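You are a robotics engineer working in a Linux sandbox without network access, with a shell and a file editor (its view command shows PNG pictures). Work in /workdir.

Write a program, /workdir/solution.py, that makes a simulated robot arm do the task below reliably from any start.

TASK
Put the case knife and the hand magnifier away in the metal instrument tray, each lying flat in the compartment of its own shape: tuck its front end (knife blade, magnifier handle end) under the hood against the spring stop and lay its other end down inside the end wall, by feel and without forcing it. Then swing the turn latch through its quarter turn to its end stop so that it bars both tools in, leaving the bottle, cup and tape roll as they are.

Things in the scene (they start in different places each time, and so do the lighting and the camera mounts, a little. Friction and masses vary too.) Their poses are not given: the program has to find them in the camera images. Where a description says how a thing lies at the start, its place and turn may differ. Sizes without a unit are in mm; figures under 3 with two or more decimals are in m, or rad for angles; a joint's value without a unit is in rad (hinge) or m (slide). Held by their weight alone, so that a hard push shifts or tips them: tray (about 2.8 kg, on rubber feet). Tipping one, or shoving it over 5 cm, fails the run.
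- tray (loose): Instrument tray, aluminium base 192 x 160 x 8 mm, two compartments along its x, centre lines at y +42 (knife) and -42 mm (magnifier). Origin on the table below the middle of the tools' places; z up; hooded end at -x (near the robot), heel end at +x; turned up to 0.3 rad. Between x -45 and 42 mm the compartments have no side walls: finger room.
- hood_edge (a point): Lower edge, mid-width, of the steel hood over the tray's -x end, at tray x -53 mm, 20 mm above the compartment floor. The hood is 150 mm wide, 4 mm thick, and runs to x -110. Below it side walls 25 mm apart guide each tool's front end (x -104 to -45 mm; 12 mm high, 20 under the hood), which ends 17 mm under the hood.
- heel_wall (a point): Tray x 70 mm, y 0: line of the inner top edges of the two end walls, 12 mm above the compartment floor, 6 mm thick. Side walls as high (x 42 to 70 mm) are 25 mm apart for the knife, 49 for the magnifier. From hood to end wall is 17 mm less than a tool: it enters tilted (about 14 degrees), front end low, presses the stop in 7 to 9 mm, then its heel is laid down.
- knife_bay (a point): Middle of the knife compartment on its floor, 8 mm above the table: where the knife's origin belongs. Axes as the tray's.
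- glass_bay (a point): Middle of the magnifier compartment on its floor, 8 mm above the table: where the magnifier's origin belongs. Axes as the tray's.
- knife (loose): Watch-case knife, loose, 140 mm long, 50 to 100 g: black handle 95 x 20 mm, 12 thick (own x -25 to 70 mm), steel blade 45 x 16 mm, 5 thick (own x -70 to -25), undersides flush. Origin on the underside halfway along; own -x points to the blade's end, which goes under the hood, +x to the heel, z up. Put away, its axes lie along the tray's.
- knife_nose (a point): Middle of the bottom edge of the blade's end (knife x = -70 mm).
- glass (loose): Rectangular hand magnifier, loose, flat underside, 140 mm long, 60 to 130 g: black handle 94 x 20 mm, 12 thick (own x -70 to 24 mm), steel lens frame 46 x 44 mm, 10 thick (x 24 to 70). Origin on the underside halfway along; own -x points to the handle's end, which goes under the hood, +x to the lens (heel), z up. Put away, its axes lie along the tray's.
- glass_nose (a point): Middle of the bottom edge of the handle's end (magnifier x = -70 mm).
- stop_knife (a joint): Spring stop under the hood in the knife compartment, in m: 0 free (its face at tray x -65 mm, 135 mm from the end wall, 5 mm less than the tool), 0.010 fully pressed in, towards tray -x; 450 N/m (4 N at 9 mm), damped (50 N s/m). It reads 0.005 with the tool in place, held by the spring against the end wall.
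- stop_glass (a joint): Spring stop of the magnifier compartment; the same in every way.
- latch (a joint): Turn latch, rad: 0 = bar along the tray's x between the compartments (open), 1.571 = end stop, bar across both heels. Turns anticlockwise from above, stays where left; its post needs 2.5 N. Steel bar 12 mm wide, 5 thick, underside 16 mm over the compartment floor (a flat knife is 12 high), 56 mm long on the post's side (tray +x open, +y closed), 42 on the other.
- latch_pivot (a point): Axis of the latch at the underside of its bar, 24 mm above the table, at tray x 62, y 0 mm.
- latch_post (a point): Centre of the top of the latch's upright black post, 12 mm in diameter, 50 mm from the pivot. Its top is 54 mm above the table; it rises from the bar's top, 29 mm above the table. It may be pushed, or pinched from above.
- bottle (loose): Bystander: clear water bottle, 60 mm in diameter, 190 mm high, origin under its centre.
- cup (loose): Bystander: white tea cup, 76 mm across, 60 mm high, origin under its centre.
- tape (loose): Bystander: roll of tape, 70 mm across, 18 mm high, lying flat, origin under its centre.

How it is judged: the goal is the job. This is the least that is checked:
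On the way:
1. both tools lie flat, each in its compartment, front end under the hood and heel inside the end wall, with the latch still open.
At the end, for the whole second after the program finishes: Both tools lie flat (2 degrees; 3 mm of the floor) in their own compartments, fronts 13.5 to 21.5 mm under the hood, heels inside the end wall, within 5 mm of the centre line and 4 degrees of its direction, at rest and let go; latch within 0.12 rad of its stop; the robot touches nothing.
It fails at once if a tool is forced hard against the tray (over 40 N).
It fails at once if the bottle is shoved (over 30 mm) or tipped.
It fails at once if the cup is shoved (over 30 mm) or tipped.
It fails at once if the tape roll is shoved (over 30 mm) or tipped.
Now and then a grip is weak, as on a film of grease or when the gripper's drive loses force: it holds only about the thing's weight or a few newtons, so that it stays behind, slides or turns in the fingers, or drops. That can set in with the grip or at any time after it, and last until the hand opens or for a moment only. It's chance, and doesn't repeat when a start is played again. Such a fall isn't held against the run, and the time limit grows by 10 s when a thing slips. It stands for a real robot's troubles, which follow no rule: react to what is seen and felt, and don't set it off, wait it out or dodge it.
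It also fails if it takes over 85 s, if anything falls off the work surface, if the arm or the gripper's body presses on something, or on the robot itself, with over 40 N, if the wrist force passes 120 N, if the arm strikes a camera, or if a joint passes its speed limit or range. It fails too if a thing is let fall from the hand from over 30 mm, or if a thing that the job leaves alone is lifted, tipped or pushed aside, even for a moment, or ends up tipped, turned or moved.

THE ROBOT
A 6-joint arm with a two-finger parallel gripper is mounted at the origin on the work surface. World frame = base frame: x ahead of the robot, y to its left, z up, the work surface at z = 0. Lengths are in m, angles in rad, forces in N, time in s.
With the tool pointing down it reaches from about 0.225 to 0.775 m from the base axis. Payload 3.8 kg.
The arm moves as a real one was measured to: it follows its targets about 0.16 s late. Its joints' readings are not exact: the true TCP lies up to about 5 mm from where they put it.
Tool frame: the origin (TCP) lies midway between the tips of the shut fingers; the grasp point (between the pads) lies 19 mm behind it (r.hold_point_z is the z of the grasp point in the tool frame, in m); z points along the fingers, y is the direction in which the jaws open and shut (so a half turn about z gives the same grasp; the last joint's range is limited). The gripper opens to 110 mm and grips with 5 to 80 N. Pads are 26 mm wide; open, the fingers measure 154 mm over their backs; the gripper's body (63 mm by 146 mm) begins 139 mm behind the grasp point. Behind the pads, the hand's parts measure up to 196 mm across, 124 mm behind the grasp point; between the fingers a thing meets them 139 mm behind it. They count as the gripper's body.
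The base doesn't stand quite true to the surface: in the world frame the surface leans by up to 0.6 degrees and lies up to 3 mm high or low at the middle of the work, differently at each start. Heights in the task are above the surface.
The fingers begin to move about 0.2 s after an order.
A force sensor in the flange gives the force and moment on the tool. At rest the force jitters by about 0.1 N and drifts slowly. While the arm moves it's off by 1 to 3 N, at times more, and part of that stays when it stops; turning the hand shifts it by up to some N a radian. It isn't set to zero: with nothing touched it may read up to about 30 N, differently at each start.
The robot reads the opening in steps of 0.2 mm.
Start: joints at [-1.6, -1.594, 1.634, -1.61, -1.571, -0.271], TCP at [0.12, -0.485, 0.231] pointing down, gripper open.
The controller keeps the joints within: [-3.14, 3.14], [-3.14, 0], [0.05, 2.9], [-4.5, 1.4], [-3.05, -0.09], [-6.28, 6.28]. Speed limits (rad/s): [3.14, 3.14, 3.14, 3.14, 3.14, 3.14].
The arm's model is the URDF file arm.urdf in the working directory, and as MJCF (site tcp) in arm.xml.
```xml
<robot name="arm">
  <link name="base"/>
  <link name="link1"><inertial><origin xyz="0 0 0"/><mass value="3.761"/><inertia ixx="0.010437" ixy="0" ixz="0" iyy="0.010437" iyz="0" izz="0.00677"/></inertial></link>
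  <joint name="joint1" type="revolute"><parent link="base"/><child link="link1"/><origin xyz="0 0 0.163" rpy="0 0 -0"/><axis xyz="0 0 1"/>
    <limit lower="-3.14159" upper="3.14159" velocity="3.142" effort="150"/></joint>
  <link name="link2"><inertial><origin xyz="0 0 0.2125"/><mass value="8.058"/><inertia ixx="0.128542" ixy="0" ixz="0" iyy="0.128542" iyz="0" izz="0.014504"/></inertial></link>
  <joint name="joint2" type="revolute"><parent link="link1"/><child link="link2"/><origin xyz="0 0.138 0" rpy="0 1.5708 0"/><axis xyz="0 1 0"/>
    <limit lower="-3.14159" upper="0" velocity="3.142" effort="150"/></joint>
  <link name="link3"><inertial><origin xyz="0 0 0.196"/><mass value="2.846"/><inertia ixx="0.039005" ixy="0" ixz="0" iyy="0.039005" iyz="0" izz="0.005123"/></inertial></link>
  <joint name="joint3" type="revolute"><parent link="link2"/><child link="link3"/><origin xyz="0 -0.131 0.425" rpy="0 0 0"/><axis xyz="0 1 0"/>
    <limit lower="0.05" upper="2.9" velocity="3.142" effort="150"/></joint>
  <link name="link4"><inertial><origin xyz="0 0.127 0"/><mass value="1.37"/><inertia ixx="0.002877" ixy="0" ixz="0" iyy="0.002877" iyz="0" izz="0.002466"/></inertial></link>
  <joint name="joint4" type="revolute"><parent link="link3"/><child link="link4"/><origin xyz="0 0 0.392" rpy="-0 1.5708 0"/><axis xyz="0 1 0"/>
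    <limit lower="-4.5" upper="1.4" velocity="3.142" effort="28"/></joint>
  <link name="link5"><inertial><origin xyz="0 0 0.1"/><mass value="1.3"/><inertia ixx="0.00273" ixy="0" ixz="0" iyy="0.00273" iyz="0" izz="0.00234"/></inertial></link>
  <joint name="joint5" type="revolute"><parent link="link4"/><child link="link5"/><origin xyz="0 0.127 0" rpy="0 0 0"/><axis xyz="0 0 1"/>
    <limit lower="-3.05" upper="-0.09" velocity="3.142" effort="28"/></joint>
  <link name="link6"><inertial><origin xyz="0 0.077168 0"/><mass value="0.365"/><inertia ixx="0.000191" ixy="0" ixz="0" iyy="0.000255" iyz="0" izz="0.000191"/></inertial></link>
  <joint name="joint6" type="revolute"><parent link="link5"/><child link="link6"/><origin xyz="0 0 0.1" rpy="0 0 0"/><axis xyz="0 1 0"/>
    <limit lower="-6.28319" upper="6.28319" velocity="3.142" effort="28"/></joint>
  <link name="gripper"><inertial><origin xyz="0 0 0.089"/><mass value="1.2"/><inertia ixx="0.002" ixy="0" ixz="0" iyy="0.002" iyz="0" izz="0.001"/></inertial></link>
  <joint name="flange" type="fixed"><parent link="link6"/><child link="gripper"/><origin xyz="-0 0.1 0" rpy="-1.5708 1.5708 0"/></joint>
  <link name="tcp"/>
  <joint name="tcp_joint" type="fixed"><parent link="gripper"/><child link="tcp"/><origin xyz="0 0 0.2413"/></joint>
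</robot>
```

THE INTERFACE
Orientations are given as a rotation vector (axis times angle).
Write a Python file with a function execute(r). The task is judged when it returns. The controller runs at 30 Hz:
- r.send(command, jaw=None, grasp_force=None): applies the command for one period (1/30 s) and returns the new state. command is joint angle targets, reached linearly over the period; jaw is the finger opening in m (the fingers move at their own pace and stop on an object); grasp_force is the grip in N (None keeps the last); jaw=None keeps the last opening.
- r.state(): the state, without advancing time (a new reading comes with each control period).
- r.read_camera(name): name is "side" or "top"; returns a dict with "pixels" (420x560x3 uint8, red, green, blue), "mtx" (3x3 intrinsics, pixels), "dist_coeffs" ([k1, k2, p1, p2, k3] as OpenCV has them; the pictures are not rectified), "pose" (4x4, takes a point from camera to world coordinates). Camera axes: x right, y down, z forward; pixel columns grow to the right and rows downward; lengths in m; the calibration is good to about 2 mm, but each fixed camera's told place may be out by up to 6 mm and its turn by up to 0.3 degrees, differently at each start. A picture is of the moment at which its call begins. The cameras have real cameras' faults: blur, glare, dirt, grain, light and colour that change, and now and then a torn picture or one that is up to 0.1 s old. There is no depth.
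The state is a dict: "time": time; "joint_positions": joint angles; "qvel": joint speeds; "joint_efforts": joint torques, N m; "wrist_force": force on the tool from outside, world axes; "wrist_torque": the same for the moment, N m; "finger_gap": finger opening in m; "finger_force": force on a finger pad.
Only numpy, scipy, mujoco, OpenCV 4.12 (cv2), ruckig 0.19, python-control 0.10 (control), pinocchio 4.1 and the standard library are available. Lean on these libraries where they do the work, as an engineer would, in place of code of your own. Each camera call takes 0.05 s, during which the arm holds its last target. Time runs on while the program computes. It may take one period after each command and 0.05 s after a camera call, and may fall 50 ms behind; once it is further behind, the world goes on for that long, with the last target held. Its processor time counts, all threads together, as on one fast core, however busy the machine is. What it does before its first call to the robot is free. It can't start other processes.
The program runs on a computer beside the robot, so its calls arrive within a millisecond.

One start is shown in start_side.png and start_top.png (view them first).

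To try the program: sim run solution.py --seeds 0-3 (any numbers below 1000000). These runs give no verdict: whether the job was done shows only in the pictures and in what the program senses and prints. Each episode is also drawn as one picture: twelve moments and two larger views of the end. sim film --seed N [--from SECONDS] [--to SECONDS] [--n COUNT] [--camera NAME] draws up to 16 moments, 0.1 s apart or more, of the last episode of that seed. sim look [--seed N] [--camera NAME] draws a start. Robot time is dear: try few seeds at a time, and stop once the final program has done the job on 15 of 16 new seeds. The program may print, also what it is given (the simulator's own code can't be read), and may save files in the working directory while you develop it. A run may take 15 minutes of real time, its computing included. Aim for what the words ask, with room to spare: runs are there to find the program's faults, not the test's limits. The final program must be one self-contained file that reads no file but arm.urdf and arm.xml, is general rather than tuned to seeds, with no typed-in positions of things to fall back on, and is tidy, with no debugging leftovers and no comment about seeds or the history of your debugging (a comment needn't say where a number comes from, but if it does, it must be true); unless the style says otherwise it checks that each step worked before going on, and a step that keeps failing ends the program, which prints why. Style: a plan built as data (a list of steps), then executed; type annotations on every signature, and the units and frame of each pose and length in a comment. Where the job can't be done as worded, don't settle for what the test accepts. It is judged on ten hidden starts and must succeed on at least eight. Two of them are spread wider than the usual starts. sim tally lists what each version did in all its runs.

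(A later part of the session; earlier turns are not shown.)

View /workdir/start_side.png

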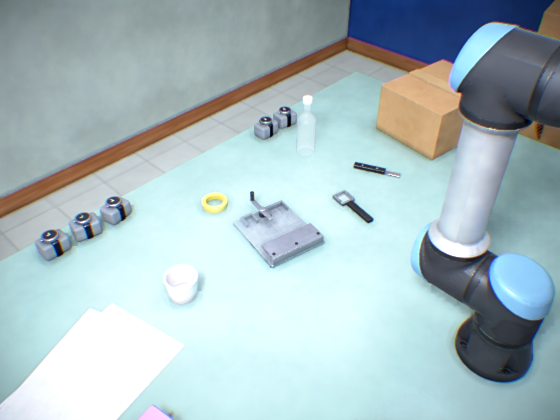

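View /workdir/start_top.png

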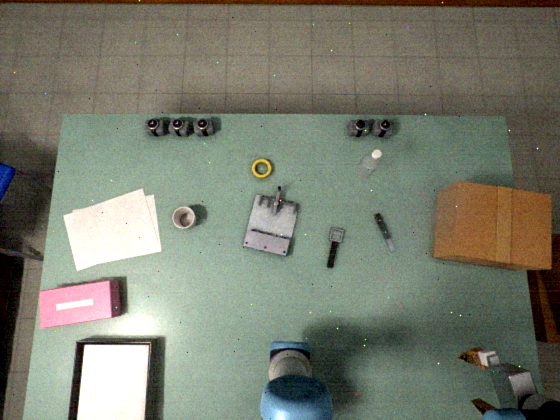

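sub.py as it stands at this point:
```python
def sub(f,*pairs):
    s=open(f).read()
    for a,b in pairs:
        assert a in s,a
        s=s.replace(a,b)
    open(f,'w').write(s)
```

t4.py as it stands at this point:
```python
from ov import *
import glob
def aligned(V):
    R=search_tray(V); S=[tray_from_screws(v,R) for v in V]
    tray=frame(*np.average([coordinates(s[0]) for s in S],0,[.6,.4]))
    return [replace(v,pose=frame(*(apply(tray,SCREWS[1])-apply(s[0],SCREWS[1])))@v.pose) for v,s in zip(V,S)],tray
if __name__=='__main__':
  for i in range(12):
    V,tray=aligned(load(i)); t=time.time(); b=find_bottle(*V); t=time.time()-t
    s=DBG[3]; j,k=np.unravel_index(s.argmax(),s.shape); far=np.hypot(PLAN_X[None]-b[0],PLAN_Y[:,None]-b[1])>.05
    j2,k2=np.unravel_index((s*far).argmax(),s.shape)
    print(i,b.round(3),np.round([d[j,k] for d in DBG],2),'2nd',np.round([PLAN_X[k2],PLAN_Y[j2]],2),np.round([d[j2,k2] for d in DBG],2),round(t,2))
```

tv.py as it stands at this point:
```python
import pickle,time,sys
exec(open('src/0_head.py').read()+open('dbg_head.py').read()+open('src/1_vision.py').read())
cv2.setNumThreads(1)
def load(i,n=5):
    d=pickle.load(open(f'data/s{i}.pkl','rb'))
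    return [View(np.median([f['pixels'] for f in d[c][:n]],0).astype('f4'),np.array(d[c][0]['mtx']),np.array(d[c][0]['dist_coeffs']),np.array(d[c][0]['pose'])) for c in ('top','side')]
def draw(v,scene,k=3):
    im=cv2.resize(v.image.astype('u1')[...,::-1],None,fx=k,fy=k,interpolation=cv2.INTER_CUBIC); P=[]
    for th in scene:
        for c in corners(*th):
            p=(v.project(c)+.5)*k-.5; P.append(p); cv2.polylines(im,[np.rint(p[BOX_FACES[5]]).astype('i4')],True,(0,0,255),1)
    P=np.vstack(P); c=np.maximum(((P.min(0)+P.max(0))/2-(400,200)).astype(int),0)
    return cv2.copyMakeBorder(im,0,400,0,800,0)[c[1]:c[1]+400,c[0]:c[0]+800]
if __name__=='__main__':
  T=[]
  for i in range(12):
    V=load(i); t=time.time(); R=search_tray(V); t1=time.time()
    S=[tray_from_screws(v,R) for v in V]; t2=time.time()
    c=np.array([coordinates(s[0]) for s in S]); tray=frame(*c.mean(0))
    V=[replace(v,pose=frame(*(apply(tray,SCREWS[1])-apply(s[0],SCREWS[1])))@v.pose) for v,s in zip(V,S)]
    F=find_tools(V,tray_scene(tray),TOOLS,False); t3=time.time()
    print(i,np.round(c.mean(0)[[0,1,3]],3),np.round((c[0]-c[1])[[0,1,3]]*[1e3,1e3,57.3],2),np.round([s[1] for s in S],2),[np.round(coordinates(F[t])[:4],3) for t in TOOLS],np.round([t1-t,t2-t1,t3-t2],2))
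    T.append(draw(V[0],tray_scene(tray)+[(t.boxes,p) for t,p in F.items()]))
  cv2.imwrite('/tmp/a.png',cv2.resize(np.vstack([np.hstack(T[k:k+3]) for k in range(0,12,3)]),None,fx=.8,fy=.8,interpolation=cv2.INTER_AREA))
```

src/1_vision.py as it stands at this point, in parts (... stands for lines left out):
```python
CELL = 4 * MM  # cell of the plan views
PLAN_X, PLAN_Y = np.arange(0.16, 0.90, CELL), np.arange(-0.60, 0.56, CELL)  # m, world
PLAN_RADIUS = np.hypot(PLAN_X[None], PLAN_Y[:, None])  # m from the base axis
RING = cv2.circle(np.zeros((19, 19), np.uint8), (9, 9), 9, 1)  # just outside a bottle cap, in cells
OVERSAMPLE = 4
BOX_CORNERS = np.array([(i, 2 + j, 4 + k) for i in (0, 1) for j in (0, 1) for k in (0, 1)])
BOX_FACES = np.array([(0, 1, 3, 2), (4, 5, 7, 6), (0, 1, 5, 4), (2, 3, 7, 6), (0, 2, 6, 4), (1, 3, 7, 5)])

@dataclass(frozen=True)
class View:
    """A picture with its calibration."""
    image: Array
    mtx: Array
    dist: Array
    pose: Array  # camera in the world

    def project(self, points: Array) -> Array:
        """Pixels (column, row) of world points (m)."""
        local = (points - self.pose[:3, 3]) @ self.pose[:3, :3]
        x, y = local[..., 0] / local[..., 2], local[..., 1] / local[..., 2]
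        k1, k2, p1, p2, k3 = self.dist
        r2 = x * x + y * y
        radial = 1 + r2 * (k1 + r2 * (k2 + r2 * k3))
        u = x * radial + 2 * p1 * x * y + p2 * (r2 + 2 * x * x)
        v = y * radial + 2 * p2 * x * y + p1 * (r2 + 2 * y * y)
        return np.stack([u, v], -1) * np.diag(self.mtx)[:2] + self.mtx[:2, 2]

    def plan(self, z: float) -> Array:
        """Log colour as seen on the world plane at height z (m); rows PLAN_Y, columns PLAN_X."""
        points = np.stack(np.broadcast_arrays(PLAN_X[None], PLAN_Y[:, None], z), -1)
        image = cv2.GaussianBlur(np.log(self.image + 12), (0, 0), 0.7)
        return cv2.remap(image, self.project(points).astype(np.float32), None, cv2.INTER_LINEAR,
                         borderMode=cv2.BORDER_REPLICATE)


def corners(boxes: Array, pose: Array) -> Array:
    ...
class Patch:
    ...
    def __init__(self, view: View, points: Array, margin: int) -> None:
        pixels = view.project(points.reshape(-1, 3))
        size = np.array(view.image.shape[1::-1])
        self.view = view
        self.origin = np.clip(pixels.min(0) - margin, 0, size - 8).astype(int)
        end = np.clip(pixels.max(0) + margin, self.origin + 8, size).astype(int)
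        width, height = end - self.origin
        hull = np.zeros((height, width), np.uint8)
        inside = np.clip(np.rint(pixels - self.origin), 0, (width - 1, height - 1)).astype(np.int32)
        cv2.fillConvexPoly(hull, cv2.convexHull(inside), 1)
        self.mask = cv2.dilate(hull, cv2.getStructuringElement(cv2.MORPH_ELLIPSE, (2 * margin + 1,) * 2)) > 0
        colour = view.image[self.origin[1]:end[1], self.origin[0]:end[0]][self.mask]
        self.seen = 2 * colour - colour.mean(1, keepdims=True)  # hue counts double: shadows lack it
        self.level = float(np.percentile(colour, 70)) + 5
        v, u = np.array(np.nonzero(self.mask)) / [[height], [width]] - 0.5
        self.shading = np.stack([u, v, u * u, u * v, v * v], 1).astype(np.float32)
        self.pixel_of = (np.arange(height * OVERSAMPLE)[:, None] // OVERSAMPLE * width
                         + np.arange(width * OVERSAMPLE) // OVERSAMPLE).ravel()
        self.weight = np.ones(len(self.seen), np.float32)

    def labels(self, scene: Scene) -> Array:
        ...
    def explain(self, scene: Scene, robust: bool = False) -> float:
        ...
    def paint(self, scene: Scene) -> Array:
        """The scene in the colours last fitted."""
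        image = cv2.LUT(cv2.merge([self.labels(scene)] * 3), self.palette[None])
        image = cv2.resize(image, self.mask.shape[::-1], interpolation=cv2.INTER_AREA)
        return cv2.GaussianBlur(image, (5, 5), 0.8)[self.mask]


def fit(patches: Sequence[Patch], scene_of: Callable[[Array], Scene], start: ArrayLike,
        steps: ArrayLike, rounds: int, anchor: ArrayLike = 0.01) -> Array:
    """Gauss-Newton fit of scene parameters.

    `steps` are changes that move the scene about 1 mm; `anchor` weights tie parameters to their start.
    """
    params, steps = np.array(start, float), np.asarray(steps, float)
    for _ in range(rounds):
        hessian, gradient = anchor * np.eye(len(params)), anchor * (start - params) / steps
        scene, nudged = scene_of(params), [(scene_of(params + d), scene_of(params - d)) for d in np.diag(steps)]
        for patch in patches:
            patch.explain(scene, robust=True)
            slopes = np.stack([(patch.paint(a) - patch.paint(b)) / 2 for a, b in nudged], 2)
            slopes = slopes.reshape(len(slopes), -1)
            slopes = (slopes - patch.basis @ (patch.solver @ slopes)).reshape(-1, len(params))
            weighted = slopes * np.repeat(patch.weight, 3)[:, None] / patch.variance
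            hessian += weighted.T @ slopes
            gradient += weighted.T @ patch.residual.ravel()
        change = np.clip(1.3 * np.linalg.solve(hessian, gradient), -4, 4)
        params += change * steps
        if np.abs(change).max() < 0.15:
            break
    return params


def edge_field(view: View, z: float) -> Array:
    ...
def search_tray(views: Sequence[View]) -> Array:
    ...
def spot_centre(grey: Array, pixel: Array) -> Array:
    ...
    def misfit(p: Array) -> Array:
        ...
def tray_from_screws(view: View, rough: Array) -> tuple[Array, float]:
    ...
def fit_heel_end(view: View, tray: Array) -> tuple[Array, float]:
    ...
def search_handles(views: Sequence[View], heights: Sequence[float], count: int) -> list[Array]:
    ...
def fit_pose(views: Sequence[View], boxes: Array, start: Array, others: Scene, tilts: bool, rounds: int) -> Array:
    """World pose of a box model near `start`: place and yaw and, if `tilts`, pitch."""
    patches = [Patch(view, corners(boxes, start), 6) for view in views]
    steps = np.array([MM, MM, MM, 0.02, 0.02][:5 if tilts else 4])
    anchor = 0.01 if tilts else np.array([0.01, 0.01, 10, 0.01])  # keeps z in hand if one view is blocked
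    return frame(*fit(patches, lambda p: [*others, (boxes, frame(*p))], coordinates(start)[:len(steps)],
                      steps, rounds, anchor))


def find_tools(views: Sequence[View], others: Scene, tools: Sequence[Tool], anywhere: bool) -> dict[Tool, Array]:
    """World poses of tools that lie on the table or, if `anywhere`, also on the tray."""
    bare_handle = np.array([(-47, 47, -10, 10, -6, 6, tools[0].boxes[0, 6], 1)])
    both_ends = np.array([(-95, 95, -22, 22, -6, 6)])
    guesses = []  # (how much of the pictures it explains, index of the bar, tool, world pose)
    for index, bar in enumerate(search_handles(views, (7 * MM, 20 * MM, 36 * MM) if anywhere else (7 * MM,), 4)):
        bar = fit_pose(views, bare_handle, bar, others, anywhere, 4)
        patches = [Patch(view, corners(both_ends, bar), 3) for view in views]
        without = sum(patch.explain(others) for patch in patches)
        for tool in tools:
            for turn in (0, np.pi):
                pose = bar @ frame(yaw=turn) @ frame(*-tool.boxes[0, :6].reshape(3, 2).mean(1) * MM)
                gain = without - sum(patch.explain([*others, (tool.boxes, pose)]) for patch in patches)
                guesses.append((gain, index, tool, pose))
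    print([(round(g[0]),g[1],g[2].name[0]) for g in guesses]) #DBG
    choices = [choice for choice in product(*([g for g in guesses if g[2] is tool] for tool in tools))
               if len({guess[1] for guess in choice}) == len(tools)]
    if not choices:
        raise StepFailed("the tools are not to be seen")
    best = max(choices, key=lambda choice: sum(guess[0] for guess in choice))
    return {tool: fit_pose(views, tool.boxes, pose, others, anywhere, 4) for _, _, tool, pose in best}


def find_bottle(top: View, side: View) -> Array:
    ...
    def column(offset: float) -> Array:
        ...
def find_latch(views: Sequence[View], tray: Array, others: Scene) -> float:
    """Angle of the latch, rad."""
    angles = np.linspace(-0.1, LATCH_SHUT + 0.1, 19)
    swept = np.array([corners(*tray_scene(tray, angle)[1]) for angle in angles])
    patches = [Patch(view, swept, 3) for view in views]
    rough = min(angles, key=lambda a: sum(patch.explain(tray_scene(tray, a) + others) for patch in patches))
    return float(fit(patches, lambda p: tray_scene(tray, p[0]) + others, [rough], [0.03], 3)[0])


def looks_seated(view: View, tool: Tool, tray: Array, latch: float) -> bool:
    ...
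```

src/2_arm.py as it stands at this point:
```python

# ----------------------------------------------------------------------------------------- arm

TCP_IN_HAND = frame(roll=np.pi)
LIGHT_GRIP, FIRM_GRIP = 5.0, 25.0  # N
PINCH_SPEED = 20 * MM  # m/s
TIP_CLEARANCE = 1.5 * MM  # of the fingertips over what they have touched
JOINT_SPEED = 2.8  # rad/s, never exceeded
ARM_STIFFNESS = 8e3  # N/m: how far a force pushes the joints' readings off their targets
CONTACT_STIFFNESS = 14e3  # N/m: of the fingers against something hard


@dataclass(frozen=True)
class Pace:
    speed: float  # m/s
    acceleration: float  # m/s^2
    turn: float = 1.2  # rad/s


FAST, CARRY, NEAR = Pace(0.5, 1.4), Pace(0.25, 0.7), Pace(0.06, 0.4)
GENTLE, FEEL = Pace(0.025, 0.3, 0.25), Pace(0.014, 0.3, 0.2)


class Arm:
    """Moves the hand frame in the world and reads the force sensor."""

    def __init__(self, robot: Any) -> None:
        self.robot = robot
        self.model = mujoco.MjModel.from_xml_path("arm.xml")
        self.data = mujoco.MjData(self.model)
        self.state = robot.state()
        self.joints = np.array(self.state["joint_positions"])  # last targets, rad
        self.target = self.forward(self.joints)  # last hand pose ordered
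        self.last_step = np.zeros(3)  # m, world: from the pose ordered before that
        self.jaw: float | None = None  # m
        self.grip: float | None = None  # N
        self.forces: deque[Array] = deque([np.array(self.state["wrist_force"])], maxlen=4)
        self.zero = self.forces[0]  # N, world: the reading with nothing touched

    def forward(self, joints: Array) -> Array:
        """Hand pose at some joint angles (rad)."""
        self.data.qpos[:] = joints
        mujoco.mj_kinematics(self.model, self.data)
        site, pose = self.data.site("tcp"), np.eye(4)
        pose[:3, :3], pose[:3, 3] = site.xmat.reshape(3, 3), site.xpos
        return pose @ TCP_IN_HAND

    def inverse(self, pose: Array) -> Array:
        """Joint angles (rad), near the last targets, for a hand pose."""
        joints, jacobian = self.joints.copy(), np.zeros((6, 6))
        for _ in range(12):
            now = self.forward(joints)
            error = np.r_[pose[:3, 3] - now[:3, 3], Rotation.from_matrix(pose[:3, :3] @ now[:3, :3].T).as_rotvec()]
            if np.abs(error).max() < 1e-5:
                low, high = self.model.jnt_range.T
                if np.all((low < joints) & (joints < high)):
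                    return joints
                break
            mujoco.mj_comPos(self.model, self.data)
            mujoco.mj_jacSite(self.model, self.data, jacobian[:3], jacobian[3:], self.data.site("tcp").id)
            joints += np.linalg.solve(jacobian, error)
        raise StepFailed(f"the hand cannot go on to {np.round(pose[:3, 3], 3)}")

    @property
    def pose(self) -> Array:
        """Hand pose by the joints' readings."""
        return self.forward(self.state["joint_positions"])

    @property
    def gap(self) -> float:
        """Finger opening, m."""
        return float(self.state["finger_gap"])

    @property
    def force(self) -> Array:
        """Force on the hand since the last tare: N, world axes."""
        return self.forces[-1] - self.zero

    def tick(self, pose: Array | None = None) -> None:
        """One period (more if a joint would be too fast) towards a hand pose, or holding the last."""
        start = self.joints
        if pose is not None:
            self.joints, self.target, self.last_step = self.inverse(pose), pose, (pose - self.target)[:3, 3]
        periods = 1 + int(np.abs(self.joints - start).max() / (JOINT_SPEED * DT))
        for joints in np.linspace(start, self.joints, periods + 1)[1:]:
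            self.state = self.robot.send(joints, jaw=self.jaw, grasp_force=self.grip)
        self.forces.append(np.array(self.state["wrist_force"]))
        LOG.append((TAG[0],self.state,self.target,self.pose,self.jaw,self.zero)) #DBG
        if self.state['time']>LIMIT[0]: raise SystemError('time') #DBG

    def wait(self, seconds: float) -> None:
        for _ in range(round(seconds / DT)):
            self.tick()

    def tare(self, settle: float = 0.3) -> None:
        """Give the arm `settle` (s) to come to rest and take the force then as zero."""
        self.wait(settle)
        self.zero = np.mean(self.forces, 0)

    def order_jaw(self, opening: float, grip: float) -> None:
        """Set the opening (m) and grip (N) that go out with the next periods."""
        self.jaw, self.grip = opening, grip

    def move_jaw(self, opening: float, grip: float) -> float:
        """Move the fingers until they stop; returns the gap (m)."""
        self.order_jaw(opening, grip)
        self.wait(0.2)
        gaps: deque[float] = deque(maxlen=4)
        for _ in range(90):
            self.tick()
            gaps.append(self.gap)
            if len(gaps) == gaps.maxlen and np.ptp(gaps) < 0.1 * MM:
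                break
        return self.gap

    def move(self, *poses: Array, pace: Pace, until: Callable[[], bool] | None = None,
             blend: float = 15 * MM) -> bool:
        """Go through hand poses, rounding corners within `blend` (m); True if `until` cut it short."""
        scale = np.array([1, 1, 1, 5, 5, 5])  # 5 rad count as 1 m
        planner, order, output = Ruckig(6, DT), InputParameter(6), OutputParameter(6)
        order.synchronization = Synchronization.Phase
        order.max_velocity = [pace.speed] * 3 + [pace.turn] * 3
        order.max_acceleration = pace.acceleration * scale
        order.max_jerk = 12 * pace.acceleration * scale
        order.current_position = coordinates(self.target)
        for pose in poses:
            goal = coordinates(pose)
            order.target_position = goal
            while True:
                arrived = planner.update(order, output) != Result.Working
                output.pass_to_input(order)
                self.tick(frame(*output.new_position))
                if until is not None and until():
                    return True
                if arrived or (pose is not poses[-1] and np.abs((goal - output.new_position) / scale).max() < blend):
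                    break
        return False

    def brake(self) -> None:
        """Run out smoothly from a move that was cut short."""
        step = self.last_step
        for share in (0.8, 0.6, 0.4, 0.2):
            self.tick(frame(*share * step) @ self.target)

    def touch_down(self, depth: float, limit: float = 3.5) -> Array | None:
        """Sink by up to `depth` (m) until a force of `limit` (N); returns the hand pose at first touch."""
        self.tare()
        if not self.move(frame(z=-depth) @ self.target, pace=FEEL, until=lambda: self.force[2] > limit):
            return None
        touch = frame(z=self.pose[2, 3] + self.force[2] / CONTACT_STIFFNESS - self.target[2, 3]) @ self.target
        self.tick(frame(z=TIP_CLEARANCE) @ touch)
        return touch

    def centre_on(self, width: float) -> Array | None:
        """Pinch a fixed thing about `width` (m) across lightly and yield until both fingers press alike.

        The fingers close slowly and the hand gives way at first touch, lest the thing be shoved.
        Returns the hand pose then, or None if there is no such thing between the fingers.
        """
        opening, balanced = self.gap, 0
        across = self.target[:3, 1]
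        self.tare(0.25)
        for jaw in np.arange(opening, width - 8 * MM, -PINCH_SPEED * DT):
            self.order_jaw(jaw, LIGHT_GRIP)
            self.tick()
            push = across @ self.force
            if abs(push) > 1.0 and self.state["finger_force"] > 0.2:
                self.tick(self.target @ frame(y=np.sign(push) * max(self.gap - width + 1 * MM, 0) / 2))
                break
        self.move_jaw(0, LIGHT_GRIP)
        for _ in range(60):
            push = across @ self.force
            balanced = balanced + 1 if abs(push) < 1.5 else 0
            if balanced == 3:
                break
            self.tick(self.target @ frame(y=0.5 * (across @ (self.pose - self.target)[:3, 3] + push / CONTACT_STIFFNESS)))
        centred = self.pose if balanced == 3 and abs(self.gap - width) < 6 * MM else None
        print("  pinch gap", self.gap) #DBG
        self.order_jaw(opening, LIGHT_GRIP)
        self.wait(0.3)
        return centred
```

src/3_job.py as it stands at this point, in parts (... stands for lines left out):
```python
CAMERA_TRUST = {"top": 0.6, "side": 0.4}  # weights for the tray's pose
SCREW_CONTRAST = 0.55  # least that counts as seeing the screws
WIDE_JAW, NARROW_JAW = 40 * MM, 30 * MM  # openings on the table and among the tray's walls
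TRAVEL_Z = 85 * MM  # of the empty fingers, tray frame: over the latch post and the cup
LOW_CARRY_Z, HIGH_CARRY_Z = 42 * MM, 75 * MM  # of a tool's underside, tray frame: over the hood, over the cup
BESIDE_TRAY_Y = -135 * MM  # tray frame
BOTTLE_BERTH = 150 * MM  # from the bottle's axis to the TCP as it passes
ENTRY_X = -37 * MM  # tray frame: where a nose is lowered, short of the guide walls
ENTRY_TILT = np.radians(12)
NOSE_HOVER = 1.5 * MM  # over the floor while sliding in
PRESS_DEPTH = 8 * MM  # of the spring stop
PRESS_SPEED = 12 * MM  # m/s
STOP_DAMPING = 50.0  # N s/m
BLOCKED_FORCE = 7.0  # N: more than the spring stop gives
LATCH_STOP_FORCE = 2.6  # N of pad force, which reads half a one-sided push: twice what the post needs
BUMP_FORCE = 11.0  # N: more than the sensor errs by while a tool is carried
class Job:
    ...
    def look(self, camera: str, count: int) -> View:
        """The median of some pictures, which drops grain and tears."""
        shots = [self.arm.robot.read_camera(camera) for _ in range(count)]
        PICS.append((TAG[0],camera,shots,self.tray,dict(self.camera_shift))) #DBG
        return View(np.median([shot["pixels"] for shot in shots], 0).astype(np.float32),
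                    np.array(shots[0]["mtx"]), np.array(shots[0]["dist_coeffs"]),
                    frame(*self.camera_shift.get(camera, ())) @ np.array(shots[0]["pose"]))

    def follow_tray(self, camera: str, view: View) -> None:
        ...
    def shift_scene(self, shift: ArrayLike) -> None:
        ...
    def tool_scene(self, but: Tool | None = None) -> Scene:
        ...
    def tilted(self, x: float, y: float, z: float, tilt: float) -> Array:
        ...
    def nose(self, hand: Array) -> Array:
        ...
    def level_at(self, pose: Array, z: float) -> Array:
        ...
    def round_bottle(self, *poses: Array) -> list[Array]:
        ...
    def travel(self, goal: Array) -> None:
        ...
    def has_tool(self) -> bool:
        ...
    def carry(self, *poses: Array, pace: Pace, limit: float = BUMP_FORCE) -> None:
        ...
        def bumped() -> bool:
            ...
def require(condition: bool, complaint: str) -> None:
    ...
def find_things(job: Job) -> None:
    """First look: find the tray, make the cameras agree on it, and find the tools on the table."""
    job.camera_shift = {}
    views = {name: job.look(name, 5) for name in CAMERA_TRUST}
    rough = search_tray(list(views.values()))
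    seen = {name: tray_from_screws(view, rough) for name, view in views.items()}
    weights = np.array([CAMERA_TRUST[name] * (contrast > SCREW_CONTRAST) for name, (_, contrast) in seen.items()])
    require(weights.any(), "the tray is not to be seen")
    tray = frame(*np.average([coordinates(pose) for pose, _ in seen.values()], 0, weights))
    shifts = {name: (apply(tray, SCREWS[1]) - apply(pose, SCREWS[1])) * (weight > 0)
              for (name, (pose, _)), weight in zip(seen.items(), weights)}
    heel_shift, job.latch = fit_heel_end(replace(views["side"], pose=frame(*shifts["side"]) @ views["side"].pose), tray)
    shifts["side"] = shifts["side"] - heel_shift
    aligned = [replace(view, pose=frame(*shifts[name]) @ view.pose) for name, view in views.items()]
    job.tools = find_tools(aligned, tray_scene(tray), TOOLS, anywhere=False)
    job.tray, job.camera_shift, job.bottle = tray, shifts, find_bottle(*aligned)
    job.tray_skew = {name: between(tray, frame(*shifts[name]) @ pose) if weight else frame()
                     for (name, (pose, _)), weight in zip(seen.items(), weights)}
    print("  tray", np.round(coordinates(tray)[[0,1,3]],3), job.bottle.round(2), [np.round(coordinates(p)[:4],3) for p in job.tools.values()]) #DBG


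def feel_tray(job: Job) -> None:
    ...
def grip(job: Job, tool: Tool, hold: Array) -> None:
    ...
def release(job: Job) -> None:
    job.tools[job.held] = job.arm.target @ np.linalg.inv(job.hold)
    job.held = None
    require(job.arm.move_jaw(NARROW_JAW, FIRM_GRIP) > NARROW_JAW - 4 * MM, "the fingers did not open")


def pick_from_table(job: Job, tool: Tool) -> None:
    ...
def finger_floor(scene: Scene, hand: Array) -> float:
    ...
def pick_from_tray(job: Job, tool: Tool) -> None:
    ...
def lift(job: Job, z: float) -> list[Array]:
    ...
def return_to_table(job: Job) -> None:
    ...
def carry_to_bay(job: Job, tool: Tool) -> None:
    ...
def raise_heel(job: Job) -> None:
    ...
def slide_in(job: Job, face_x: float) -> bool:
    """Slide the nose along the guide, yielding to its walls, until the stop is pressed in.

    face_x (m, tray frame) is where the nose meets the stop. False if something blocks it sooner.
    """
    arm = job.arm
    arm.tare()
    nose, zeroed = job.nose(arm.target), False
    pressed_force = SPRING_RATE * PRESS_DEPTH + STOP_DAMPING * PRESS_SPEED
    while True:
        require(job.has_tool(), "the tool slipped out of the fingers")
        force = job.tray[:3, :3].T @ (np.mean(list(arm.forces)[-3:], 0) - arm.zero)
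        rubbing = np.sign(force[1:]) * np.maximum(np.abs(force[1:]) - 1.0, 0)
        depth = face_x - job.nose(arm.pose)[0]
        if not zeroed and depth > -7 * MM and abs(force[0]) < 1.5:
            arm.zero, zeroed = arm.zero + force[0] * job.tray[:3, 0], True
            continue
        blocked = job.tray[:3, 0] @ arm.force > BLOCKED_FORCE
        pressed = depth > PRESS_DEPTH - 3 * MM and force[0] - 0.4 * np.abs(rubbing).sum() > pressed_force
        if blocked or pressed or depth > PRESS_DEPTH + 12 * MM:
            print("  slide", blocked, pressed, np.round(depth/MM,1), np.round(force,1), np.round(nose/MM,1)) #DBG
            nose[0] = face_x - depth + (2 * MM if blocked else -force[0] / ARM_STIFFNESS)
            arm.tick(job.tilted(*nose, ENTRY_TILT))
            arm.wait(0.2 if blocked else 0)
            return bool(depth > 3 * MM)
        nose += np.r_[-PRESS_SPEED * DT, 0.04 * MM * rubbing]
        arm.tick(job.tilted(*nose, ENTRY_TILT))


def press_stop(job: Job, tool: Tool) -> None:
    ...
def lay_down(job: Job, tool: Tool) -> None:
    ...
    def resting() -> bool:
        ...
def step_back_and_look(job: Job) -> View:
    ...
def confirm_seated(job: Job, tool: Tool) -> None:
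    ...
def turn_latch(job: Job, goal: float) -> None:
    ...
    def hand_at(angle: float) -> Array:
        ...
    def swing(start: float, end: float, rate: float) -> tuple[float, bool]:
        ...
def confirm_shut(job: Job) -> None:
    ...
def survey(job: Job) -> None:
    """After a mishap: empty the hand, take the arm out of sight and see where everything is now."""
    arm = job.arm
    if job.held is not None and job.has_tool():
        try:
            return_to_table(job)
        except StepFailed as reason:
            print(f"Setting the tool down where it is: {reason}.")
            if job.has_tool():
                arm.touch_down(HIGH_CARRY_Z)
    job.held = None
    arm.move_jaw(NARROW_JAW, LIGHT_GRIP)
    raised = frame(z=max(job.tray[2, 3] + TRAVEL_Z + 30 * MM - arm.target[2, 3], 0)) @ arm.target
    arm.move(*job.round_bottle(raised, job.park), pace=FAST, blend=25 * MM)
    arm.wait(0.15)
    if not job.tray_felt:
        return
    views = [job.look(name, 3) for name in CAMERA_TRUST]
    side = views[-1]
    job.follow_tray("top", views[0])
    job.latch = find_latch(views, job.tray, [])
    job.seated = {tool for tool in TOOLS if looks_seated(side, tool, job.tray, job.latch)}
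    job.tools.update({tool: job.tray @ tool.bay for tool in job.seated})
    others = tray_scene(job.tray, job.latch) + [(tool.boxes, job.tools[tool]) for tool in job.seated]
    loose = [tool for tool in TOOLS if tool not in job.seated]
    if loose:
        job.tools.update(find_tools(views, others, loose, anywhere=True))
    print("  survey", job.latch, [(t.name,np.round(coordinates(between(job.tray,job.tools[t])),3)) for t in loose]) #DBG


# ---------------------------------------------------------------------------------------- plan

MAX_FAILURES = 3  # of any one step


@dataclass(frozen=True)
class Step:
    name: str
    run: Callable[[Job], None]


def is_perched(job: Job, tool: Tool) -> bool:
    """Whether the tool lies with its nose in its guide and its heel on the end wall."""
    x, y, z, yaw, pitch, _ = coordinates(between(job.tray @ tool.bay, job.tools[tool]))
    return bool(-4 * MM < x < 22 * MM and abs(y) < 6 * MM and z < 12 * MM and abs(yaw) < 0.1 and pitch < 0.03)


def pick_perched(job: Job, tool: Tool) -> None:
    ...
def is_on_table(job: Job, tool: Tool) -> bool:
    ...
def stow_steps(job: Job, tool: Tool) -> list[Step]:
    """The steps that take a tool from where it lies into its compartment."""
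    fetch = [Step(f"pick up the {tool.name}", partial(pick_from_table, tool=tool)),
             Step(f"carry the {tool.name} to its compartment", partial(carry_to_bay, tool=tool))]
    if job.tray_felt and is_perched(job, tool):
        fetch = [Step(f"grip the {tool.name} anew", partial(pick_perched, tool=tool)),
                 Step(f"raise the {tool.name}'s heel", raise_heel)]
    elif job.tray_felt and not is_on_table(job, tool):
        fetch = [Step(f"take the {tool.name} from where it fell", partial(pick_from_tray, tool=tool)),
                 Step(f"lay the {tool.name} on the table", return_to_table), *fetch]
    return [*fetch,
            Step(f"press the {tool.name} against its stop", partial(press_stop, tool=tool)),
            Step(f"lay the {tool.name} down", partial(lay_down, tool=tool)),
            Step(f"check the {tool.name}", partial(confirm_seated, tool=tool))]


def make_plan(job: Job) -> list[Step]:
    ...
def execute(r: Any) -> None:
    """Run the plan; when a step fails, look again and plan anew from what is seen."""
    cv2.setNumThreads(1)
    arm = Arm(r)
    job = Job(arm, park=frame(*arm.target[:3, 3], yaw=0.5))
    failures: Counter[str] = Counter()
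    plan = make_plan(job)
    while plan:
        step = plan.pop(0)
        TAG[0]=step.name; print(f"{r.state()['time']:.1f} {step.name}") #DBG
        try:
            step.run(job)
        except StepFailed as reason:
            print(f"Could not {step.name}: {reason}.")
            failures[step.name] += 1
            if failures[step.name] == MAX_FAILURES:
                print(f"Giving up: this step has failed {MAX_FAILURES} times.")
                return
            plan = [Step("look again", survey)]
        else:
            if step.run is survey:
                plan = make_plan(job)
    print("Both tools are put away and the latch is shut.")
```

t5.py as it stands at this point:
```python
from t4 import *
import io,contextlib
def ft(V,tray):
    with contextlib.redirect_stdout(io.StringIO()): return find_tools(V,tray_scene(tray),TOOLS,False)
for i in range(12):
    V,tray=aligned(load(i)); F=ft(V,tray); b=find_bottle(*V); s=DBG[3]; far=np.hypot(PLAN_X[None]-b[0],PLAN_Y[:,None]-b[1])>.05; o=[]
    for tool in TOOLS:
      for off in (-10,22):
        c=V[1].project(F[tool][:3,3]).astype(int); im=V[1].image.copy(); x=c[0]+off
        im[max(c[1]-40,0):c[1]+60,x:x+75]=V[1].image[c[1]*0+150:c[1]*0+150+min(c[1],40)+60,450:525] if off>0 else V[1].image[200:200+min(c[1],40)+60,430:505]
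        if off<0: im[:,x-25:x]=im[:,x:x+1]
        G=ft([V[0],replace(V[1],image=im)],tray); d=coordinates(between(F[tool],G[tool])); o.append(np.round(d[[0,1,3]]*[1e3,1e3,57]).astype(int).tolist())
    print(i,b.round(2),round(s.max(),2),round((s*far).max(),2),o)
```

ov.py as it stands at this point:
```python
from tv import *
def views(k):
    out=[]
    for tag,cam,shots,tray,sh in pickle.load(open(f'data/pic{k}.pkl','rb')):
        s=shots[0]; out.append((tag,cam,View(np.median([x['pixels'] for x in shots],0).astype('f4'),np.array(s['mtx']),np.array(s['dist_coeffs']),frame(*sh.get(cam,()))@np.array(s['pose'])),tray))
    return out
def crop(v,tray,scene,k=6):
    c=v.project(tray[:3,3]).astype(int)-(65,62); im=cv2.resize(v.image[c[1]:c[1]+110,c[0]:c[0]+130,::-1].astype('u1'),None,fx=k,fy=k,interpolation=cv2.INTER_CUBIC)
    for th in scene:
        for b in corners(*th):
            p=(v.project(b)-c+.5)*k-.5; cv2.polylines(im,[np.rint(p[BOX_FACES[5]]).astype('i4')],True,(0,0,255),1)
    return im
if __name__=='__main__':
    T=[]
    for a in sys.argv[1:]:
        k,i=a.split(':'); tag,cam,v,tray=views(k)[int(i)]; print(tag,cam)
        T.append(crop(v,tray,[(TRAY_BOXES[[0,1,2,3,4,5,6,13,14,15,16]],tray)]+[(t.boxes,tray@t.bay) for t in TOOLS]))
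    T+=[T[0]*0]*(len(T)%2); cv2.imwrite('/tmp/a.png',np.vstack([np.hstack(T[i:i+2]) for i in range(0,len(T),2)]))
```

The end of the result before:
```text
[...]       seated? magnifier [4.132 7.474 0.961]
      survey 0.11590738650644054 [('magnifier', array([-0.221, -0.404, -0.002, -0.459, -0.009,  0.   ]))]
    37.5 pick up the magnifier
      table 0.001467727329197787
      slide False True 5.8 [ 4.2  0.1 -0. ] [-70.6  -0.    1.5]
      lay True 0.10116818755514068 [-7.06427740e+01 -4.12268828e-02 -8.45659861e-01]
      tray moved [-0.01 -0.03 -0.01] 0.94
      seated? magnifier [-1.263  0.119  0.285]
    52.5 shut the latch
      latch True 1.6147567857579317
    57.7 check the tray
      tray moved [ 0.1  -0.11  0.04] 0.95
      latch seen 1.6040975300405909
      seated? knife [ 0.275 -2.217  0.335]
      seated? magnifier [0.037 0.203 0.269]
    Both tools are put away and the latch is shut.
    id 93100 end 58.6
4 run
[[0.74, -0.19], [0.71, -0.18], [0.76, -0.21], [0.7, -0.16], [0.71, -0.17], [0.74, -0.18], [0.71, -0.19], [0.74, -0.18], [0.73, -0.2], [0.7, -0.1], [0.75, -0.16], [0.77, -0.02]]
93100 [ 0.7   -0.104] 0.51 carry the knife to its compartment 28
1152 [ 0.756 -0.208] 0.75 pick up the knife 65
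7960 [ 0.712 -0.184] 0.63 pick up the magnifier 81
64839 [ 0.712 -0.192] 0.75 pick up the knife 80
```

```bash
cd /workdir; grep -A12 'drop knife' out.txt | grep '^    \[('; grep -A22 'drop knife' out.txt | grep '^    \[(' | tail -1; python3 - <<'E'
from sub import sub
sub('src/1_vision.py',
("    pose: Array  # camera in the world\n","    pose: Array  # camera in the world\n    clear: Array  # pixels that the arm does not hide\n"),
("    def plan(self",'''    def without(self, limbs: Sequence[tuple[Array, Array, float]]) -> View:
        """This view with capsules (two world ends and a radius, m) marked as hidden and painted over."""
        hidden = np.zeros(self.clear.shape, np.uint8)
        for start, end, radius in limbs:
            for point in np.linspace(start, end, 24):
                depth = (point - self.pose[:3, 3]) @ self.pose[:3, 2]
                cv2.circle(hidden, np.rint(self.project(point)).astype(int).tolist(),
                           int(radius * self.mtx[0, 0] / depth), 1, -1)
        clear = hidden == 0
        share = cv2.blur(clear.astype(np.float32), (41, 41))[..., None]
        around = (cv2.blur(self.image * clear[..., None], (41, 41)) + 0.01 * self.image.mean()) / (share + 0.01)
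        return replace(self, image=np.where(clear[..., None], self.image, around), clear=clear)

    def plan(self'''),
("        colour = view.image[self.origin[1]:end[1], self.origin[0]:end[0]][self.mask]\n",
'''        window = np.s_[self.origin[1]:end[1], self.origin[0]:end[0]]
        self.blind = np.count_nonzero(self.mask & view.clear[window]) < 0.25 * np.count_nonzero(self.mask)
        if not self.blind:
            self.mask &= view.clear[window]
        colour = view.image[window][self.mask]
'''),
("def fit(patches",'''def patches_round(views: Sequence[View], points: Array, margin: int) -> list[Patch]:
    """Patches around world points (m) in those views that show them."""
    return [patch for patch in (Patch(view, points, margin) for view in views) if not patch.blind]


def fit(patches'''),
("[Patch(view, corners(boxes, start), 6) for view in views]","patches_round(views, corners(boxes, start), 6)"),
("[Patch(view, corners(both_ends, bar), 3) for view in views]","patches_round(views, corners(both_ends, bar), 3)"),
("[Patch(view, swept, 3) for view in views]","patches_round(views, swept, 3)"),
('''def find_tools(views: Sequence[View], others: Scene, tools: Sequence[Tool], anywhere: bool) -> dict[Tool, Array]:
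    """World poses of tools that lie on the table or, if `anywhere`, also on the tray."""
''','''def find_tools(views: Sequence[View], others: Scene, tools: Sequence[Tool],
               before: dict[Tool, Array]) -> dict[Tool, Array]:
    """World poses of tools: flat on the table at first, anywhere once they have been seen `before`.

    Steel hardly shows against the tray, so the way a tool last pointed settles a close call.
    """
    anywhere = bool(before)
'''),
("                guesses.append((gain,","                if anywhere:\n                    gain *= 1 + 0.035 * before[tool][:3, 0] @ pose[:3, 0]\n                guesses.append((gain,"),
)
sub('src/2_arm.py',("TCP_IN_HAND = frame(roll=np.pi)","TCP_IN_HAND = frame(pitch=np.pi)"),
("    @property\n    def gap",'''    def upper_arm(self) -> list[tuple[Array, Array, float]]:
        """Capsules (two world ends and a radius, m) that enclose the base, the shoulder and the upper arm."""
        self.forward(self.state["joint_positions"])
        link = self.data.body("link2")
        shoulder, axes = link.xpos.copy(), link.xmat.reshape(3, 3)
        elbow = shoulder + axes @ self.model.body("link3").pos * 0 + axes[:, 2] * self.model.body("link3").pos[2]
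        return [(shoulder, elbow, 0.062), (np.zeros(3), shoulder * [0, 0, 1], 0.085),
                *[(joint - 0.13 * axes[:, 1], joint + 0.02 * axes[:, 1], 0.078) for joint in (shoulder, elbow)]]

    @property
    def gap'''),(" + axes @ self.model.body(\"link3\").pos * 0",""))
sub('src/3_job.py',('''        return View(np.median([shot["pixels"] for shot in shots], 0).astype(np.float32),
                    np.array(shots[0]["mtx"]), np.array(shots[0]["dist_coeffs"]),
                    frame(*self.camera_shift.get(camera, ())) @ np.array(shots[0]["pose"]))
''','''        image = np.median([shot["pixels"] for shot in shots], 0).astype(np.float32)
        pose = frame(*self.camera_shift.get(camera, ())) @ np.array(shots[0]["pose"])
        view = View(image, np.array(shots[0]["mtx"]), np.array(shots[0]["dist_coeffs"]), pose,
                    np.ones(image.shape[:2], bool))
        return view.without(self.arm.upper_arm())
'''),("TOOLS, anywhere=False)","TOOLS, before={})"),("loose, anywhere=True)","loose, before=job.tools)"),
("            return bool(depth > 3 * MM)","            require(blocked or force[0] > 0.4 * pressed_force, \"the spring stop was not felt\")\n            return bool(depth > 3 * MM)"),
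('''        fetch = [Step(f"take the {tool.name} from where it fell", partial(pick_from_tray, tool=tool)),
                 Step(f"lay the {tool.name} on the table", return_to_table), *fetch]
''','''        return [Step(f"take the {tool.name} from where it fell", partial(pick_from_tray, tool=tool)),
                Step(f"lay the {tool.name} on the table", return_to_table), LOOK_AGAIN]
'''),
("def is_perched(",'LOOK_AGAIN = Step("look again", survey)  # the plan is made anew after this step\n\n\ndef is_perched('),
('[Step("look again", survey)]',"[LOOK_AGAIN]"),
('''            if step.run is survey:
                plan = make_plan(job)
''','''            if step is LOOK_AGAIN:
                looks += 1
                if looks > MAX_LOOKS:
                    print(f"Giving up: the job is not done after {MAX_LOOKS} fresh starts.")
                    return
                plan = make_plan(job)
'''),
("    plan = make_plan(job)\n    while","    plan, looks = make_plan(job), 0\n    while"),
("MAX_FAILURES = 3  # of any one step\n","MAX_FAILURES = 3  # of any one step\nMAX_LOOKS = 6\n"),
("park=frame(*arm.target[:3, 3], yaw=0.5)","park=frame(*arm.target[:3, 3], yaw=-0.7)"),
("    job.held = None\n    arm.move_jaw(NARROW_JAW, LIGHT_GRIP)\n","    if job.held is not None:\n        release(job)\n    arm.move_jaw(NARROW_JAW, LIGHT_GRIP)\n"),
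)
sub('tv.py',("np.array(d[c][0]['pose'])) for c in ('top','side')]","np.array(d[c][0]['pose']),np.ones((420,560),bool)).without(ARM.upper_arm()) for c in ('top','side')]"),
("open('src/1_vision.py').read())","open('src/1_vision.py').read()+open('src/2_arm.py').read())\nclass R0:\n    def state(s): return dict(joint_positions=np.array([-1.6,-1.594,1.634,-1.61,-1.571,-.271]),wrist_force=np.zeros(3))\nARM=Arm(R0())"),("TOOLS,False)","TOOLS,{})"))
sub('ov.py',("@np.array(s['pose']))","@np.array(s['pose']),np.ones((420,560),bool))"))
E
cat > t5.py <<'E'
from t4 import *
import io,contextlib
def ft(V,tray):
    with contextlib.redirect_stdout(io.StringIO()): return find_tools(V,tray_scene(tray),TOOLS,{})
T=[]
for i in range(12):
    V,tray=aligned(load(i)); F=ft(V,tray); b=find_bottle(*V); o=[]
    if i in(5,10): T.append(np.hstack([v.image[...,::-1] for v in V]))
    for tool in TOOLS:
      for off in (-.03,-.07):
        p=apply(F[tool],[off,0,0]); e=V[1].pose[:3,3]; c=p+(e-p)*.35
        G=ft([V[0],V[1].without([(c-[0,0,.2],c+[0,0,.2],.04)])],tray); d=coordinates(between(F[tool],G[tool])); o.append(np.round(d[[0,1,3]]*[1e3,1e3,57]).astype(int).tolist())
    print(i,b.round(2),[np.round(coordinates(F[t])[[0,1,3]],2) for t in TOOLS],o)
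cv2.imwrite('/tmp/a.png',np.vstack(T))
E
OMP_NUM_THREADS=1 python3 t5.py
```

View /tmp/a.png

```text
    [(240, 0, 'k'), (245, 0, 'k'), (287, 0, 'm'), (226, 0, 'm'), (240, 1, 'k'), (225, 1, 'k'), (225, 1, 'm'), (219, 1, 'm'), (93, 2, 'k'), (73, 2, 'k'), (71, 2, 'm'), (59, 2, 'm'), (68, 3, 'k'), (74, 3, 'k'), (67, 3, 'm'), (58, 3, 'm')]
    [(246, 0, 'k'), (250, 0, 'k'), (296, 0, 'm'), (237, 0, 'm'), (125, 1, 'k'), (127, 1, 'k'), (126, 1, 'm'), (111, 1, 'm'), (70, 2, 'k'), (73, 2, 'k'), (69, 2, 'm'), (60, 2, 'm'), (96, 3, 'k'), (103, 3, 'k'), (74, 3, 'm'), (85, 3, 'm')]
0 [ 0.74 -0.2 ] [array([ 0.57, -0.31,  0.13]), array([ 0.55, -0.1 , -0.03])] [[-2, 1, 0], [0, 0, 0], [-3, 0, 0], [-2, 1, 2]]
1 [ 0.71 -0.18] [array([ 0.42, -0.31,  0.03]), array([ 0.53, -0.11,  0.25])] [[0, 0, 0], [0, 0, 0], [-1, 0, 1], [-1, 0, 0]]
2 [ 0.76 -0.21] [array([ 0.54, -0.24, -0.15]), array([ 0.57, -0.11, -0.17])] [[-2, 0, 0], [-1, 0, 1], [-3, -1, -1], [-2, 0, 1]]
3 [ 0.7  -0.17] [array([ 0.48, -0.29, -0.14]), array([ 0.52, -0.13,  0.13])] [[0, 0, 0], [0, 0, 0], [0, 0, 0], [0, 0, 0]]
4 [ 0.71 -0.17] [array([ 0.55, -0.38, -0.08]), array([ 0.53, -0.16,  0.03])] [[-1, 1, 0], [-1, 0, 0], [-2, 1, 1], [-2, 0, 1]]
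5 [ 0.74 -0.18] [array([ 0.43, -0.29, -0.48]), array([ 0.48, -0.38, -0.62])] [[-1, 1, 0], [-1, 0, 0], [-2, 0, 0], [-2, 0, 0]]
6 [ 0.71 -0.2 ] [array([ 0.53, -0.22,  0.02]), array([ 0.52, -0.34,  0.61])] [[1, 0, -1], [1, 0, -1], [1, 0, 0], [0, 0, 0]]
7 [ 0.74 -0.19] [array([ 0.58, -0.4 ,  0.16]), array([ 0.58, -0.16,  0.05])] [[0, 0, 0], [0, 0, 0], [-1, 0, 0], [0, 0, 0]]
8 [ 0.74 -0.2 ] [array([ 0.47, -0.25, -0.48]), array([ 0.44, -0.34, -0.15])] [[-1, 0, 0], [0, 0, 0], [-1, 0, 0], [-1, 0, 0]]
9 [ 0.71 -0.11] [array([ 0.62, -0.26,  0.04]), array([ 0.41, -0.35, -0.42])] [[-2, 1, 0], [-1, 0, 0], [-3, -1, -1], [-2, -1, 0]]
10 [ 0.76 -0.17] [array([ 0.44, -0.4 , -0.08]), array([ 0.46, -0.24, -0.15])] [[0, 1, 0], [0, 0, 0], [-1, 0, 1], [-1, 0, 1]]
11 [ 0.68 -0.28] [array([ 0.43, -0.29, -0.32]), array([ 0.53, -0.41,  0.  ])] [[0, 0, 0], [0, 0, 0], [0, 0, 0], [-1, 0, 0]]
[ WARN:0@108.768] global loadsave.cpp:1063 imwrite_ Unsupported depth image for selected encoder is fallbacked to CV_8U.
```

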